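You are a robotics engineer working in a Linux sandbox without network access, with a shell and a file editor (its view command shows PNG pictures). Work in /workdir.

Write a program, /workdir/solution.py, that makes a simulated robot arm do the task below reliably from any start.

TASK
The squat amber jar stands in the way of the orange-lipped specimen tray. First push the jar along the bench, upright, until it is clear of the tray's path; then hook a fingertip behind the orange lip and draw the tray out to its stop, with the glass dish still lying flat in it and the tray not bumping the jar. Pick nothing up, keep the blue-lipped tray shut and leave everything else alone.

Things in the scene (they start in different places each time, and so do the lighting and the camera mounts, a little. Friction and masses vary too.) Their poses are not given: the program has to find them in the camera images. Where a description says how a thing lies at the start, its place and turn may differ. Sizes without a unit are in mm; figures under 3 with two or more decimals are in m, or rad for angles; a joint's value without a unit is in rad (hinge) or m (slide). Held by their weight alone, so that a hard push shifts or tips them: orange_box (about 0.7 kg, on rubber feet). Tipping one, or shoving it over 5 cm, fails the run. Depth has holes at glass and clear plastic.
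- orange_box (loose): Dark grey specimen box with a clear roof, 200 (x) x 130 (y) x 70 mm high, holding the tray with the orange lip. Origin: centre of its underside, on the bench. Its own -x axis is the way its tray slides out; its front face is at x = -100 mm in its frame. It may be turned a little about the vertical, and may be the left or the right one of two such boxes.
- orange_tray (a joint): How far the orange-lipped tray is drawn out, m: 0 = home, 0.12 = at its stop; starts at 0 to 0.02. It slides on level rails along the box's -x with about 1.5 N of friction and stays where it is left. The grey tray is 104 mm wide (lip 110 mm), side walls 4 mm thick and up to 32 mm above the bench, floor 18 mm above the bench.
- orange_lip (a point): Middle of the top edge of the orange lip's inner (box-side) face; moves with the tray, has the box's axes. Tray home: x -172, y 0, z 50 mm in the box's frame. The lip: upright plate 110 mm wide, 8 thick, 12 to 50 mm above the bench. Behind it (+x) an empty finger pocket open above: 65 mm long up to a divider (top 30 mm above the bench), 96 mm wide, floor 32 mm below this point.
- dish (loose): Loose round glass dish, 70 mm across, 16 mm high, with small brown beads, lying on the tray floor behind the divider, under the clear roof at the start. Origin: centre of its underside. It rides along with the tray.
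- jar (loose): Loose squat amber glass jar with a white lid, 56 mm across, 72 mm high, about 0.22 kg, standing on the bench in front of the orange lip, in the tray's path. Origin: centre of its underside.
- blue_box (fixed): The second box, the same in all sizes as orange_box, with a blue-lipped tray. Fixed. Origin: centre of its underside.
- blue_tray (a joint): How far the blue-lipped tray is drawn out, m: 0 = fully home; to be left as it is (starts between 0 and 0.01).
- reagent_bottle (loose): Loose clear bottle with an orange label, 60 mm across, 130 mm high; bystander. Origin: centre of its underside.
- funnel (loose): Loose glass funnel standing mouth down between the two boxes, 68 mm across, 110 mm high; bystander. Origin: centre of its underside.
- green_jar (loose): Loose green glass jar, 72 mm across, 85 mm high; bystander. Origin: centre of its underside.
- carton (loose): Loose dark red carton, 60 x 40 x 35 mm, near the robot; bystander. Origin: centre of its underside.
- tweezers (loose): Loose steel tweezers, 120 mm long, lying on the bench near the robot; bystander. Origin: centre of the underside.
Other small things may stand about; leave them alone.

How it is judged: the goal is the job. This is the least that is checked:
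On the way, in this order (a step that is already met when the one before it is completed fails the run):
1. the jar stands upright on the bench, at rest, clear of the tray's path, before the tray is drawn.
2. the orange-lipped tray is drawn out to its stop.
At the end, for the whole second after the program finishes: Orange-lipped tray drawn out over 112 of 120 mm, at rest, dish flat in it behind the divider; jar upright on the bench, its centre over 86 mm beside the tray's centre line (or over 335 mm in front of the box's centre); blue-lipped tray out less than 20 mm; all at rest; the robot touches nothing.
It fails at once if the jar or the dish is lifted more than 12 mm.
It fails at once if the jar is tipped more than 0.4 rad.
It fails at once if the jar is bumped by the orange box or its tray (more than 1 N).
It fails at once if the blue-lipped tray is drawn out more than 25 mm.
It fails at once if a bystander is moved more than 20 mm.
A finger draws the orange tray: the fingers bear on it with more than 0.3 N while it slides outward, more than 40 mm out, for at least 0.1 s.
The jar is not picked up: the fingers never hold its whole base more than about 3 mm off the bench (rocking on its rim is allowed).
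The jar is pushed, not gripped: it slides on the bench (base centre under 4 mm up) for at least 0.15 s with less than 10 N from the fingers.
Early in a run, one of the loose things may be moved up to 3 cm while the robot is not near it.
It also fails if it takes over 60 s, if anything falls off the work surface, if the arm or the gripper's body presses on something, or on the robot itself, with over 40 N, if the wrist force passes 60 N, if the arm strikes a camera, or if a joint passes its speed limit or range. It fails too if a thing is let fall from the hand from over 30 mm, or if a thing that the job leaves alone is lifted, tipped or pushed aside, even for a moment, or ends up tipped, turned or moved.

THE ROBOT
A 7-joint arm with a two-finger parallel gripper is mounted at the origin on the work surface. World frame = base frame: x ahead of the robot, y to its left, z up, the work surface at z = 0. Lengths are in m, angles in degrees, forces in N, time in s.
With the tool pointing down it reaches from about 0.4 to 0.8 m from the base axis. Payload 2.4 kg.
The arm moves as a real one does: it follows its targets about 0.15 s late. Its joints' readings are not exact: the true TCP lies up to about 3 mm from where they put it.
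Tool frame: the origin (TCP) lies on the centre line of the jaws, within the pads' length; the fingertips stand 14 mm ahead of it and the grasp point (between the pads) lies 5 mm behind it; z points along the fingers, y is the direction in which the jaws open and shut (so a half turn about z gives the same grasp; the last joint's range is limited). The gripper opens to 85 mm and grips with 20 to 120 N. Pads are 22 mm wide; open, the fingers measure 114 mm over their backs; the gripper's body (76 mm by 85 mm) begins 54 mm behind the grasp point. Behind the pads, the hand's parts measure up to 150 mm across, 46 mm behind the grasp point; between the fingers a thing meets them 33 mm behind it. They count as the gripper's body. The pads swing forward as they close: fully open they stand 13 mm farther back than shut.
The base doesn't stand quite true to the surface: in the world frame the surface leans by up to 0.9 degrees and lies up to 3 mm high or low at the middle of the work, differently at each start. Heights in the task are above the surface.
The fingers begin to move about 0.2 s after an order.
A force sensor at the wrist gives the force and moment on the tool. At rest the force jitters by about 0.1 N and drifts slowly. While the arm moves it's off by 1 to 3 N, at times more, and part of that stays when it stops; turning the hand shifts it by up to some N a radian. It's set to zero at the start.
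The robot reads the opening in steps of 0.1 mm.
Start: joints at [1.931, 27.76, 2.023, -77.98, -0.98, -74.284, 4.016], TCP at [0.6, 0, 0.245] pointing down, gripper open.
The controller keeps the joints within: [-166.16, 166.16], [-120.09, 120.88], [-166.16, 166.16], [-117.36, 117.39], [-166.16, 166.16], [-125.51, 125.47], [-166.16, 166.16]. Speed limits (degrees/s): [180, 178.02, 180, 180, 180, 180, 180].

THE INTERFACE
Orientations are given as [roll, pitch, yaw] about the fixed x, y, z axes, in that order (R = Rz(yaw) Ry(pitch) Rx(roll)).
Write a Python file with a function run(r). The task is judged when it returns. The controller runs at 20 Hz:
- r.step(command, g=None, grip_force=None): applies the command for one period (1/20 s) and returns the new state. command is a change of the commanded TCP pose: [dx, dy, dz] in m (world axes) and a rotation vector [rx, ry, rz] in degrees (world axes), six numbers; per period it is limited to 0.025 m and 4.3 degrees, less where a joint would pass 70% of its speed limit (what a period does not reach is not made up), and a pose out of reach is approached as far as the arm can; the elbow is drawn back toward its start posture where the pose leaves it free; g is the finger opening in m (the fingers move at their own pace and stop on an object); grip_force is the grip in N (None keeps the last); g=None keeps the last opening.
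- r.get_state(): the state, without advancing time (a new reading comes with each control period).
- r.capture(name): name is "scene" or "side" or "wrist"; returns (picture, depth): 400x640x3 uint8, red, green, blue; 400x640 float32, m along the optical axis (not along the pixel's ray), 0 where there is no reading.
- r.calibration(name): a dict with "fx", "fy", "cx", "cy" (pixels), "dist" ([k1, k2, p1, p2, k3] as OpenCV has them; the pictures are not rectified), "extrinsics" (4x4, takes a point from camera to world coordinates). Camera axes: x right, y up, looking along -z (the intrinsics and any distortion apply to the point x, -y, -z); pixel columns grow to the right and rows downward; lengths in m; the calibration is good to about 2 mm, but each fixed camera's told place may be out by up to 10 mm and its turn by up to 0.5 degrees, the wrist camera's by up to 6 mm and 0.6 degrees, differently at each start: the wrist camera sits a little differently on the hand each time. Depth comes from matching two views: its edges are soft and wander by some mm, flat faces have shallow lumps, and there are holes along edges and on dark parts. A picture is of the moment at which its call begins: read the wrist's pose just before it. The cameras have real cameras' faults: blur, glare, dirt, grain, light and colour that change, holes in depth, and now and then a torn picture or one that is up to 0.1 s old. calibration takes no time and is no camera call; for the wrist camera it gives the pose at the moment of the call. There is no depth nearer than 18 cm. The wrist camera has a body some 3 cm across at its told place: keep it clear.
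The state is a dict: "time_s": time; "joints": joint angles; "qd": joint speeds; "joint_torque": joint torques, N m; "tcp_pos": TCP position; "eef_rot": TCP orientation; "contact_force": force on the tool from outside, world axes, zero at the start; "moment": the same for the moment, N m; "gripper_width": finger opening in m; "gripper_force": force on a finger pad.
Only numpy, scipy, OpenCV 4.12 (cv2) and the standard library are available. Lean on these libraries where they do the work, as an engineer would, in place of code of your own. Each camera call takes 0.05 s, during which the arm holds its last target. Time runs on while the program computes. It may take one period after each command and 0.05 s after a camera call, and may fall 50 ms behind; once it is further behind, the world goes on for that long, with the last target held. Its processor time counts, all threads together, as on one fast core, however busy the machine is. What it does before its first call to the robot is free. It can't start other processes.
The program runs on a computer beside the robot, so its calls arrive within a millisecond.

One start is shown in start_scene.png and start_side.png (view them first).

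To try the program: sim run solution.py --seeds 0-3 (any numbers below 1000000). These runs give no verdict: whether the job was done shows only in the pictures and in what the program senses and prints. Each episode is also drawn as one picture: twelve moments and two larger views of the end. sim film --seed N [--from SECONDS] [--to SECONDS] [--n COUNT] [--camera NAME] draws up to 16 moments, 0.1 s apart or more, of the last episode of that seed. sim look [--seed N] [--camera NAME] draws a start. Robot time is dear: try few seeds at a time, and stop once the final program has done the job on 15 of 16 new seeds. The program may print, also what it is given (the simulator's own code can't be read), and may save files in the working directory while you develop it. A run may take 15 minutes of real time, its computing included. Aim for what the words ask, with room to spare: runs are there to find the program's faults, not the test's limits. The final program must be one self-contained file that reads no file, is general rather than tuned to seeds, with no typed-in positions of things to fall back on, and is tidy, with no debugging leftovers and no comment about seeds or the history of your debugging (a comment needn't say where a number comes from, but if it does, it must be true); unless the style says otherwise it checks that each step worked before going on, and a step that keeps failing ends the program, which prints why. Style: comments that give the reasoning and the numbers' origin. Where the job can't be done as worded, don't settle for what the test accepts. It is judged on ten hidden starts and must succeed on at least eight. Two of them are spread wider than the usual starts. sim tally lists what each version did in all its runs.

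View /workdir/start_scene.png

View /workdir/start_side.png

```bash
cd /workdir; ls -la; sim --help; sim run --help; sim look --help; nproc; python3 -V
```

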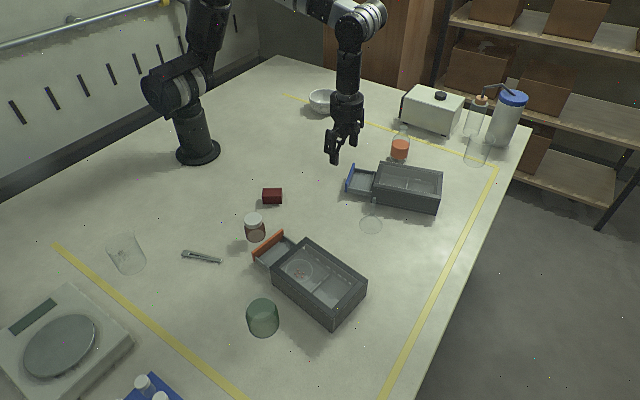

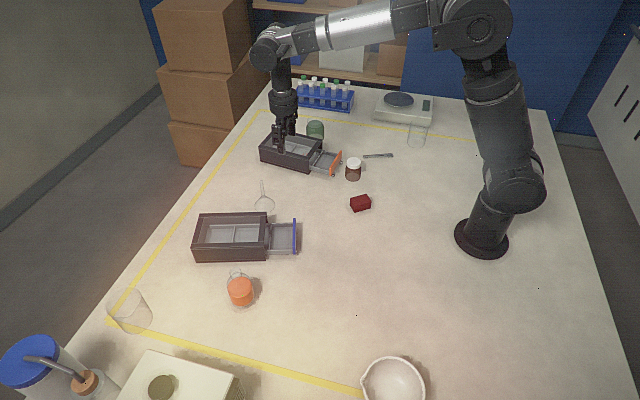

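```text
total 852
drwxr-xr-x  3 agent agent   4096 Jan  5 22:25 .
drwxr-xr-x 23 root  root    4096 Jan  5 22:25 ..
drwxr-xr-x  2 agent agent   4096 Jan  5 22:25 pics
-rw-r--r--  1 agent agent 409526 Jan  1  1970 start_scene.png
-rw-r--r--  1 agent agent 449242 Jan  1  1970 start_side.png
usage: sim [-h] {run,look,film,tally} ...

positional arguments:
  {run,look,film,tally}

options:
  -h, --help            show this help message and exit
usage: sim run [-h] [--seeds SEEDS] [--film] program

positional arguments:
  program

options:
  -h, --help     show this help message and exit
  --seeds SEEDS
  --film
usage: sim look [-h] [--seed SEED] [--camera CAMERA]

options:
  -h, --help       show this help message and exit
  --seed SEED
  --camera CAMERA
4
Python 3.13.15
```

```bash
cd /workdir; for s in 0 1 2 3 4 5 6 7; do sim look --seed $s; done; sim look --seed 0 --camera wrist; ls pics; python3 -c "import cv2,scipy,matplotlib;print('ok')"
```

```text
picture: /workdir/pics/look_1.png
picture: /workdir/pics/look_2.png
picture: /workdir/pics/look_3.png
picture: /workdir/pics/look_4.png
picture: /workdir/pics/look_5.png
picture: /workdir/pics/look_6.png
picture: /workdir/pics/look_7.png
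picture: /workdir/pics/look_8.png
picture: /workdir/pics/look_9.png
look_1.png
look_2.png
look_3.png
look_4.png
look_5.png
look_6.png
look_7.png
look_8.png
look_9.png
Traceback (most recent call last):
  File "<string>", line 1, in <module>
    import cv2,scipy,matplotlib;print('ok')
    ^^^^^^^^^^^^^^^^^^^^^^^^^^^
ModuleNotFoundError: No module named 'matplotlib'
```

```bash
cd /workdir; python3 -c "
import cv2,numpy as np
im=[cv2.imread(f'pics/look_{i}.png') for i in range(1,10)]
print([i.shape for i in im])
cv2.imwrite('m.png',np.vstack([np.hstack(im[i:i+3]) for i in (0,3,6)]))"
```

View /workdir/m.png

```text
[(400, 640, 3), (400, 640, 3), (400, 640, 3), (400, 640, 3), (400, 640, 3), (400, 640, 3), (400, 640, 3), (400, 640, 3), (400, 640, 3)]
```

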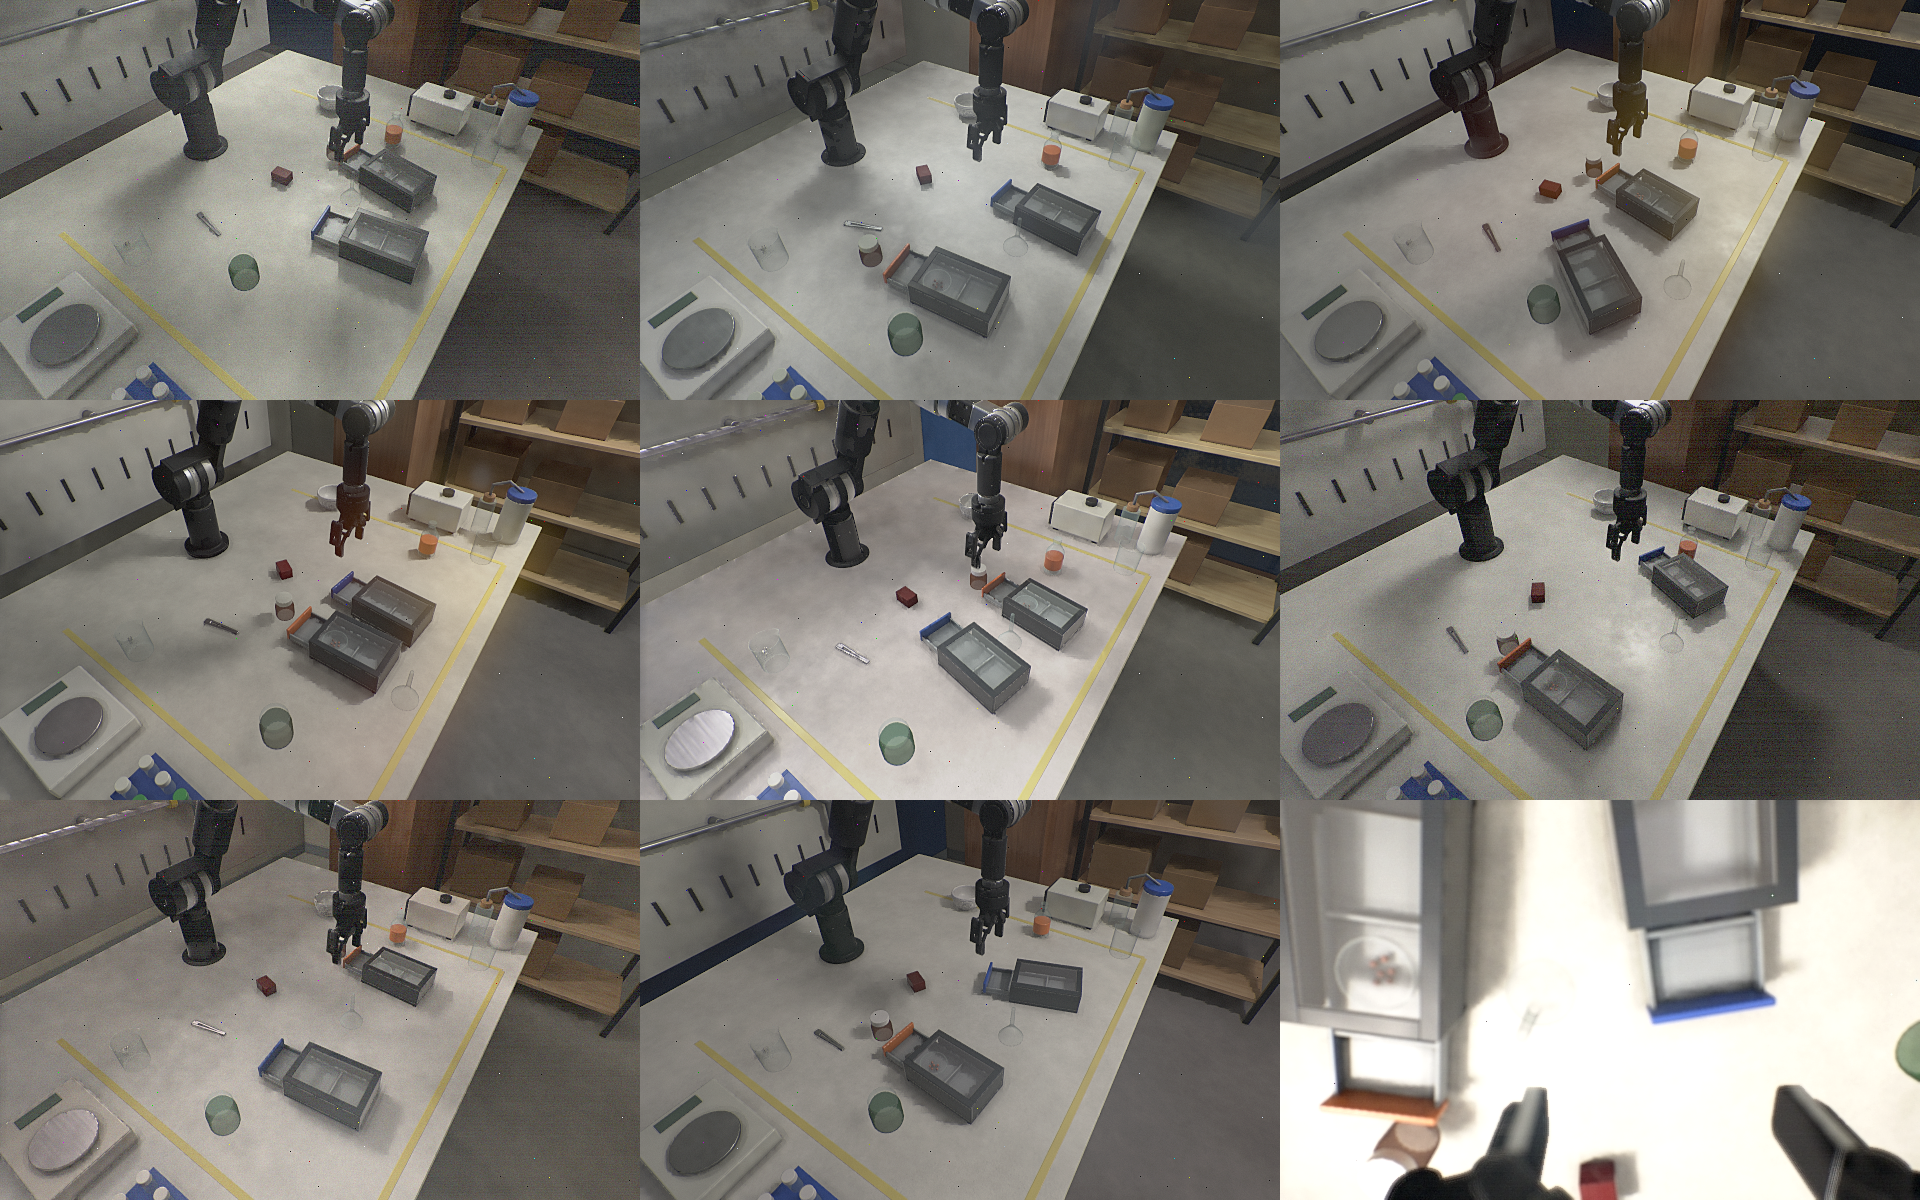

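```bash
cd /workdir; mkdir -p data; cat > probe.py <<'E'
import numpy as np, pickle, time, os
def run(r):
    out=[]
    def cap(n):
        s=r.get_state(); c=r.calibration(n); p,d=r.capture(n); out.append((n,s,c,p,d))
    for n in ('scene','side','wrist'):
        cap(n); cap(n); print(n, out[-1][2])
    print(r.get_state())
    for i in range(30): r.step([-0.003,0,0.002,0,0,0],g=0)
    for i in range(8): r.step([0]*6)
    print(r.get_state())
    for n in ('scene','side','wrist'): cap(n)
    pickle.dump(out,open('data/p%d.pkl'%len(os.listdir('data')),'wb'))
E
sim run probe.py --seeds 0; ls data
```

```text
seed 0: ran (3.65 s)
  peaks (forces smoothed over 0.04 s; joint_speed as a share of its limit): {'wrist_N': 0.45, 'joint_speed': 0.05}
  printed:
    scene {'fx': 366.35, 'fy': 366.46, 'cx': 321.98, 'cy': 193.03, 'dist': array([-0.0326 ,  0.03686, -0.00016, -0.00024, -0.01284]), 'extrinsics': array([[ 0.81615007, -0.39669188,  0.42016022,  0.97031764],
           [ 0.57781442,  0.55342756, -0.59987368, -0.64527285],
           [ 0.00543678,  0.73236158,  0.68089423,  0.80417262],
           [ 0.        ,  0.        ,  0.        ,  1.        ]])}
    side {'fx': 366.18, 'fy': 366.23, 'cx': 321.49, 'cy': 195.12, 'dist': array([-0.03299,  0.0374 ,  0.00034, -0.00014, -0.01302]), 'extrinsics': array([[-0.94854233,  0.23006801, -0.21756876,  0.27678436],
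           [-0.31631045, -0.65661282,  0.68469504,  0.77868549],
           [ 0.01466799,  0.7182815 ,  0.69559797,  0.85197254],
           [ 0.        ,  0.        ,  0.        ,  1.        ]])}
    wrist {'fx': 393.48, 'fy': 393.06, 'cx': 321.21, 'cy': 202.27, 'dist': array([-0.0554 ,  0.05924, -0.00071,  0.001  , -0.01984]), 'extrinsics': array([[-6.18250739e-04,  9.49183800e-01,  3.14721672e-01,
             6.80526786e-01],
           [-9.99999775e-01, -6.68934476e-04,  5.30346964e-05,
             1.94166586e-02],
           [ 2.60867852e-04, -3.14721568e-01,  9.49184000e-01,
             3.73926402e-01],
           [ 0.00000000e+00,  0.00000000e+00,  0.00000000e+00,
             1.00000000e+00]])}
    {'time_s': 0.3, 'joints': array([  1.93195726,  27.75981535,   2.02685955, -78.02918286,
            -0.974522  , -74.2841076 ,   4.01641749]), 'qd': array([ 0.15027491, -0.05823663,  0.16316806, -0.04299763,  0.06422094,
           -0.04321606, -0.16771473]), 'joint_torque': array([-2.92169365e-01, -3.91519464e+01, -1.63151321e+00,  1.41859319e+01,
           -6.10324156e-01, -2.56987774e-02, -4.88780275e-03]), 'tcp_pos': array([5.99623092e-01, 7.38087658e-05, 2.44914550e-01]), 'eef_rot': array([-1.79997853e+02,  5.64183810e-02,  9.11164782e-03]), 'contact_force': array([-0.05146373, -0.00044019, -0.03295841]), 'moment': array([-0.01044579, -0.0037711 , -0.00528537]), 'gripper_force': 0.0, 'gripper_width': 0.085396}
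    {'time_s': 2.2, 'joints': array([  4.50606697,  14.87242652,  -0.81058801, -87.51675384,
             0.21342202, -77.59420759,   3.70739773]), 'qd': array([ 0.25550485, -0.13214256, -0.44355348,  0.0732298 , -0.20522844,
           -0.02972951, -0.06268903]), 'joint_torque': array([  1.9994276 , -25.5490518 ,  -3.69392226,  12.01021786,
             0.08469896,  -0.42375429,  -0.12469005]), 'tcp_pos': array([5.10098070e-01, 4.12547538e-05, 3.05394277e-01]), 'eef_rot': array([-1.79998432e+02, -1.80540607e-02,  4.36005859e-03]), 'contact_force': array([-0.08213053,  0.3030385 , -0.4678606 ]), 'moment': array([-0.00634482,  0.00953845,  0.00416681]), 'gripper_force': 0.0, 'gripper_width': 0.0}
seed 0 drawn, picture: /workdir/pics/film_1_0.png
1 run
p0.pkl
```

```bash
cd /workdir; cat > show.py <<'E'
import pickle,sys,cv2,numpy as np
def dv(d,lo,hi):
    v=cv2.applyColorMap(np.clip((d-lo)/(hi-lo)*255,0,255).astype(np.uint8),cv2.COLORMAP_TURBO); v[d==0]=0; return v
def cloud(c,d):
    K=np.array([[c['fx'],0,c['cx']],[0,c['fy'],c['cy']],[0,0,1]])
    u,v=np.meshgrid(np.arange(640.),np.arange(400.))
    n=cv2.undistortPoints(np.stack([u,v],-1).reshape(-1,1,2),K,np.array(c['dist'])).reshape(400,640,2)
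    P=np.stack([n[...,0],-n[...,1],-np.ones((400,640))],-1)*d[...,None]
    T=c['extrinsics']; return P@T[:3,:3].T+T[:3,3]
if __name__=='__main__':
    o=pickle.load(open(sys.argv[1],'rb')); rows=[]
    for i in map(int,sys.argv[2:]):
        n,s,c,p,d=o[i]; z=cloud(c,d)[...,2]; z[d==0]=0
        rows.append(np.hstack([p[...,::-1],dv(z,-0.02,0.1)]))
    cv2.imwrite('m.png',np.vstack(rows))
E
python3 show.py data/p0.pkl 6 7 4 8
```

View /workdir/m.png

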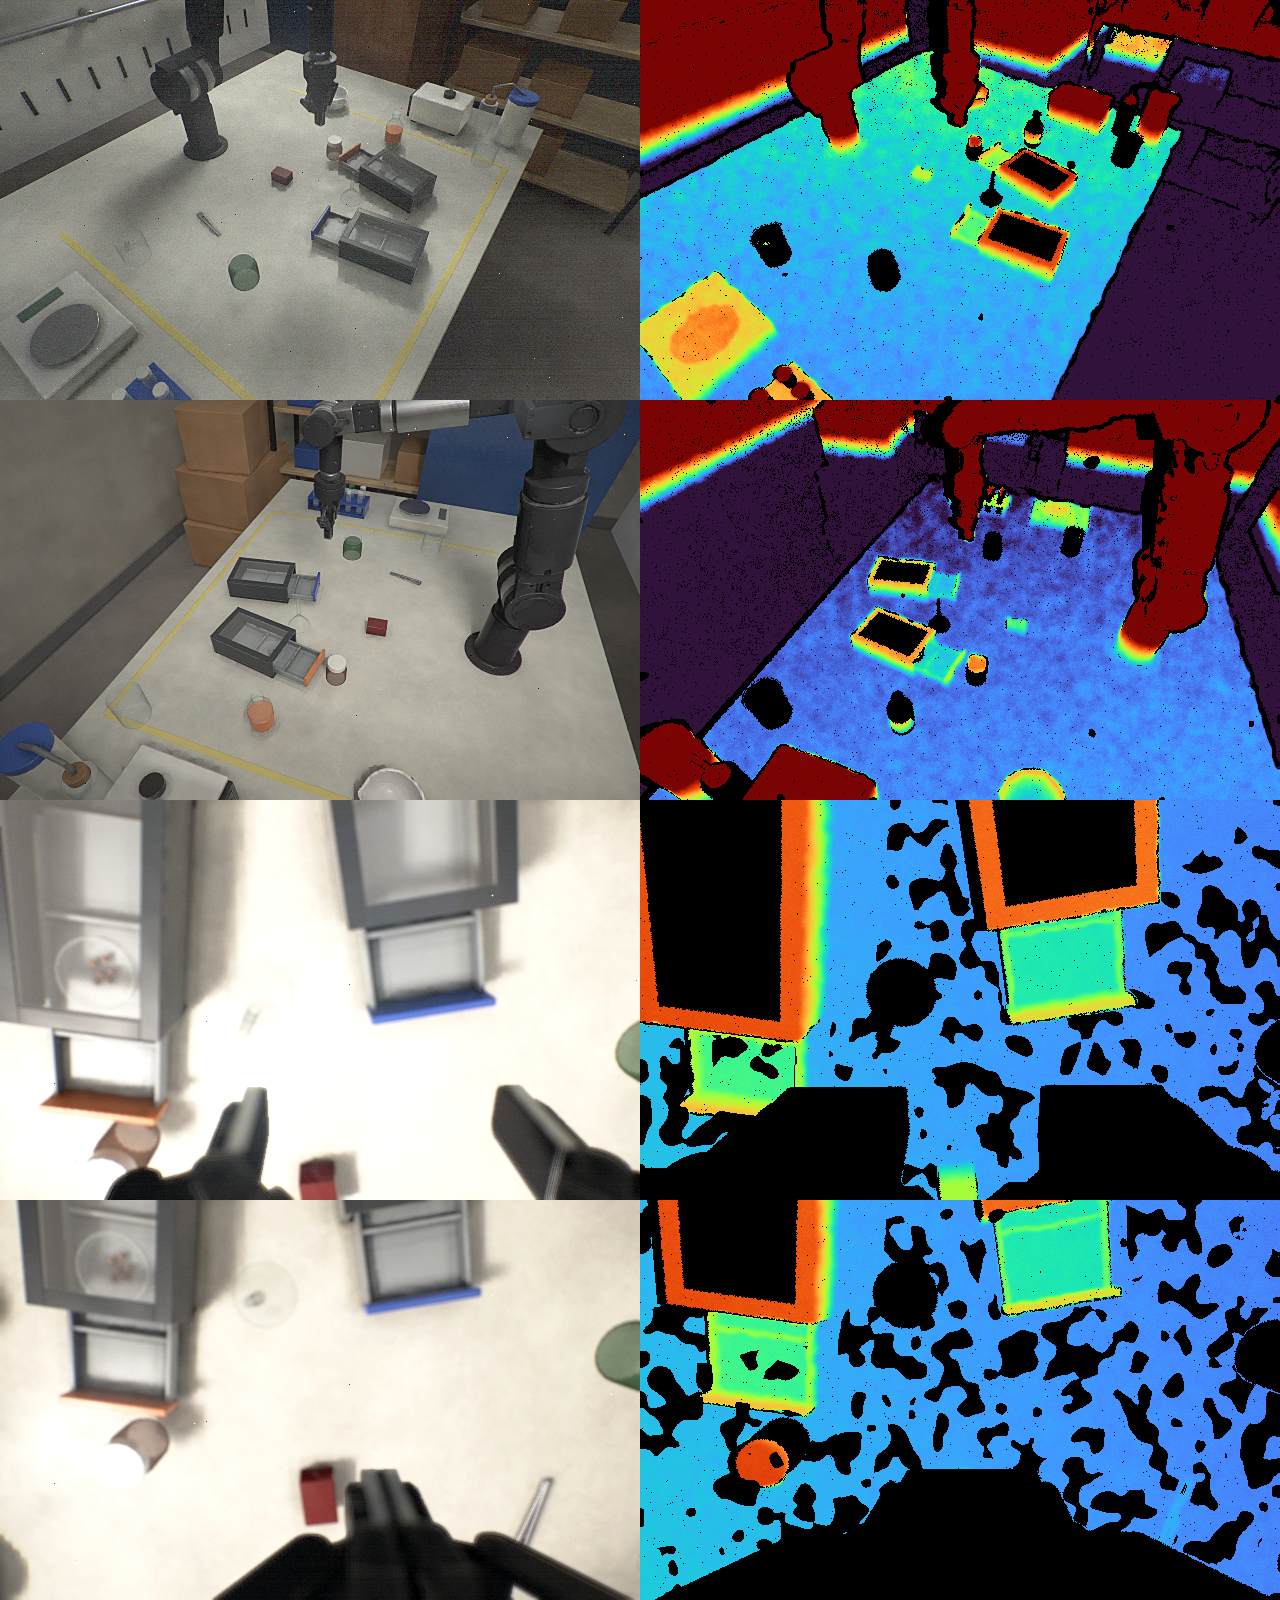

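```bash
cd /workdir; cat > base.py <<'E'
import cv2
import numpy as np
from scipy import ndimage, optimize
from scipy.spatial.transform import Rotation

CELL = 0.002
GRID_ORIGIN = np.array([0.10, -0.56])
GRID_SIZE = (460, 560)

def rot2(a):
    return np.array([[np.cos(a), -np.sin(a)], [np.sin(a), np.cos(a)]])

class View:
    def __init__(self, name, cal, rgb, depth):
        self.name, self.rgb = name, rgb
        self.K = np.array([[cal["fx"], 0, cal["cx"]], [0, cal["fy"], cal["cy"]], [0, 0, 1.0]])
        self.dist = np.asarray(cal["dist"], float)
        T = np.asarray(cal["extrinsics"], float)
        self.R, self.eye = T[:3, :3] * [1, -1, -1], T[:3, 3]
        pixels = np.indices(depth.shape, np.float32)[::-1].reshape(2, -1).T
        rays = cv2.undistortPoints(pixels[:, None].copy(), self.K, self.dist).reshape(*depth.shape, 2)
        points = np.dstack([rays * depth[..., None], depth]) @ self.R.T + self.eye
        p = points[::4, ::4][depth[::4, ::4] > 0]
        p = p[(p[:, 0] > 0.2) & (p[:, 0] < 0.85) & (abs(p[:, 1]) < 0.45) & (abs(p[:, 2]) < 0.04)]
        A = np.c_[p[:, :2], np.ones(len(p))]
        self.plane = np.array([0, 0, np.median(p[:, 2])])
        for band in (0.02, 0.012, 0.008, 0.005, 0.004):
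            near = abs(p[:, 2] - A @ self.plane) < band
            self.plane = np.linalg.lstsq(A[near], p[near, 2], rcond=None)[0]
        height = points[..., 2] - points[..., :2] @ self.plane[:2] - self.plane[2]
        self.height = np.where(depth > 0, height, np.nan).astype(np.float32)

    def slice(self, image, z, pose=(0,0,0), origin=GRID_ORIGIN, size=GRID_SIZE, cell=CELL):
        xy = rot2(pose[2]) @ np.array([[cell, 0, origin[0]], [0, cell, origin[1]]])
        xy[:, 2] += pose[:2]
        xy1 = np.vstack([xy, [0, 0, 1]])
        world = np.vstack([xy, self.plane @ xy1 + [0, 0, z]])
        world[:, 2] -= self.eye
        maps = cv2.initUndistortRectifyMap(self.K, self.dist, np.linalg.inv(self.R.T @ world), np.eye(3), size, cv2.CV_32FC1)
        return cv2.remap(image.astype(np.float32), *maps, cv2.INTER_NEAREST, borderValue=(np.nan,) * 4)

def rim_template(yaw, cell):
    n=int(0.14/cell)
    y,x=np.mgrid[-n:n+1,-n:n+1]*cell
    u,v=x*np.cos(yaw)+y*np.sin(yaw),-x*np.sin(yaw)+y*np.cos(yaw)
    out=np.maximum(abs(u)-0.1,abs(v)-0.065)
    rim=(out<0)&(out>-0.016)
    t=np.where(rim,1,np.where(out<0.012,-0.3,0))
    return (t/rim.sum()).astype(np.float32)

def rough_boxes(views):
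    cell=0.004; size=(230,280)
    top=np.mean([abs(v.slice(v.height,0.07,size=size,cell=cell)-0.07)<0.012 for v in views],0).astype(np.float32)
    top=cv2.GaussianBlur(top,(0,0),1)
    yaws=np.radians(np.arange(-60,61,4))
    S=np.array([cv2.filter2D(top,-1,rim_template(a,cell),borderType=cv2.BORDER_CONSTANT) for a in yaws])
    best=S.max(0); res=[]
    for k in range(3):
        _,s,_,(i,j)=cv2.minMaxLoc(best)
        pose=np.r_[GRID_ORIGIN+cell*np.array([i,j]),yaws[S[:,j,i].argmax()]]
        cv2.circle(best,(i,j),30,0,-1)
        w=[]
        for v in views:
            c=v.slice(v.rgb,0.045,pose,(-0.21,-0.06),(30,60))
            o=(c[...,0]-c[...,2])/(c.sum(-1)+30)
            w.append(np.nanpercentile(o,[5,50,95]))
        w=np.mean(w,0)
        res.append((pose,s,w[0]+w[2]-2*w[1]))
    return res
E
cat > t.py <<'E'
from base import *
import pickle,time
o=pickle.load(open('data/p0.pkl','rb'))
t=time.time();V=[View(n,c,p,d) for n,s,c,p,d in (o[0],o[2])];print(time.time()-t)
t=time.time();print(*rough_boxes(V),sep='\n');print(time.time()-t)
E
python3 t.py
cat base.py > probe.py; cat >> probe.py <<'E'
import pickle,os
def run(r):
    out=[]; log=[]
    def cap(n):
        s=r.get_state(); c=r.calibration(n); p,d=r.capture(n); out.append((n,s,c,p,d)); return (n,c,p,d)
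    def go(p,yaw):
        s=r.get_state(); R0=Rotation.from_euler('xyz',s['eef_rot'],degrees=True)
        dp=np.array(p)-s['tcp_pos']; rv=(Rotation.from_euler('xyz',[np.pi,0,yaw])*R0.inv()).as_rotvec(degrees=True)
        n=int(max(np.linalg.norm(dp)/0.01,np.linalg.norm(rv)/2.6,8))
        for f in np.diff((1-np.cos(np.linspace(0,np.pi,n+1)))/2): log.append(r.step(np.r_[dp,rv]*f,g=0))
        for i in range(8): log.append(r.step([0]*6))
    B=rough_boxes([View(*cap('scene')),View(*cap('side'))])
    print([(b[0].round(3),round(b[1],2),round(b[2],2)) for b in B])
    box=max(B[:2],key=lambda b:b[2])[0]
    c=box[:2]+rot2(box[2])@[-0.19,0]; az=np.arctan2(c[1],c[0])
    go([*c,0.27],az-np.pi/2)
    for n in ('wrist','wrist','scene','side'): cap(n)
    go([*c,0.27],az)
    for n in ('wrist','wrist','scene','side'): cap(n)
    go([*c,0.27],az+np.pi/2)
    for n in ('wrist','wrist','scene','side'): cap(n)
    print(r.get_state()['joints'].round(),r.get_state()['tcp_pos']-[*c,0.27])
    pickle.dump((out,log),open('data/s_%03d_%03d.pkl'%(box[0]*1000,box[1]*1000),'wb'))
E
sim run probe.py --seeds 0-5; ls -tr data
```

```text
0.15315723419189453
(array([ 0.656     ,  0.208     , -0.13962634]), 0.587540864944458, np.float64(0.16454440646339205))
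(array([ 0.748     , -0.044     ,  0.13962634]), 0.5421742796897888, np.float64(-0.17574074883013963))
(array([0.736, 0.076, 0.   ]), 0.20345693826675415, np.float64(-0.002054600277915597))
0.21209049224853516
seed 0: ran (8.03 s, 0.08 s of it while the program computed)
  peaks (forces smoothed over 0.04 s; joint_speed as a share of its limit): {'wrist_N': 0.69, 'joint_speed': 0.55}
  printed:
    [(array([ 0.656,  0.208, -0.14 ]), 0.58, np.float64(0.16)), (array([ 0.748, -0.044,  0.14 ]), 0.55, np.float64(-0.17)), (array([0.736, 0.076, 0.   ]), 0.2, np.float64(-0.0))]
    [ 23.  16.   9. -91.  -3. -73. -84.] [2.04857640e-04 1.58972633e-04 5.93931879e-06]
seed 1: ran (8.95 s, 0.1 s of it while the program computed)
  peaks (forces smoothed over 0.04 s; joint_speed as a share of its limit): {'wrist_N': 0.43, 'joint_speed': 0.42}
  printed:
    [(array([ 0.78 ,  0.096, -0.07 ]), 0.57, np.float64(-0.16)), (array([ 0.692, -0.252,  0.14 ]), 0.52, np.float64(0.2)), (array([ 0.748, -0.02 ,  0.   ]), 0.18, np.float64(0.0))]
    [-34.  22.  12. -82.  -5. -76. -83.] [ 7.17420972e-04 -6.63581833e-05  3.84649912e-05]
seed 2: ran (8.19 s, 0.09 s of it while the program computed)
  peaks (forces smoothed over 0.04 s; joint_speed as a share of its limit): {'wrist_N': 0.37, 'joint_speed': 0.48}
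  printed:
    [(array([ 0.676,  0.068, -0.14 ]), 0.45, np.float64(0.19)), (array([ 0.688, -0.244, -0.559]), 0.37, np.float64(-0.11)), (array([ 0.556, -0.176,  1.047]), 0.14, np.float64(0.0))]
    [ 10.  13.   6. -95.  -1. -72. -85.] [1.44156746e-04 1.09452634e-04 3.80434505e-06]
seed 3: ran (8.72 s, 0.17 s of it while the program computed)
  peaks (forces smoothed over 0.04 s; joint_speed as a share of its limit): {'wrist_N': 0.26, 'joint_speed': 0.43}
  printed:
    [(array([ 0.72 ,  0.072, -0.07 ]), 0.55, np.float64(-0.18)), (array([ 0.704, -0.116,  0.   ]), 0.53, np.float64(0.22)), (array([ 0.712, -0.236,  0.   ]), 0.17, np.float64(0.0))]
    [-15.  17.   8. -90.  -2. -73. -84.] [6.67179464e-04 9.37208558e-05 5.61069284e-05]
seed 4: ran (8.07 s, 0.07 s of it while the program computed)
  peaks (forces smoothed over 0.04 s; joint_speed as a share of its limit): {'wrist_N': 0.46, 'joint_speed': 0.51}
  printed:
    [(array([ 0.724,  0.116, -0.14 ]), 0.62, np.float64(0.16)), (array([ 0.688, -0.14 , -0.209]), 0.57, np.float64(-0.15)), (array([ 0.732,  0.236, -0.14 ]), 0.2, np.float64(0.01))]
    [ 10.  20.  12. -86.  -4. -75. -83.] [ 2.60220170e-04  1.52795741e-04 -1.33139856e-05]
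seed 5: ran (8.96 s, 0.06 s of it while the program computed)
  peaks (forces smoothed over 0.04 s; joint_speed as a share of its limit): {'wrist_N': 0.45, 'joint_speed': 0.42}
  printed:
    [(array([ 0.708,  0.224, -0.349]), 0.61, np.float64(-0.19)), (array([ 0.66 , -0.304, -0.07 ]), 0.49, np.float64(0.25)), (array([ 0.74 ,  0.34 , -0.349]), 0.19, np.float64(0.1))]
    [-35.  20.  10. -86.  -3. -75. -84.] [ 5.28281428e-04  8.70663907e-05 -1.01416005e-04]
seed 0 drawn, picture: /workdir/pics/film_7_0.png
seed 1 drawn, picture: /workdir/pics/film_7_1.png
seed 2 drawn, picture: /workdir/pics/film_7_2.png
seed 3 drawn, picture: /workdir/pics/film_7_3.png
seed 4 drawn, picture: /workdir/pics/film_7_4.png
seed 5 drawn, picture: /workdir/pics/film_7_5.png
6 run
p0.pkl
s_704_-116.pkl
s_676_067.pkl
s_656_207.pkl
s_692_-252.pkl
s_724_115.pkl
s_660_-304.pkl
```

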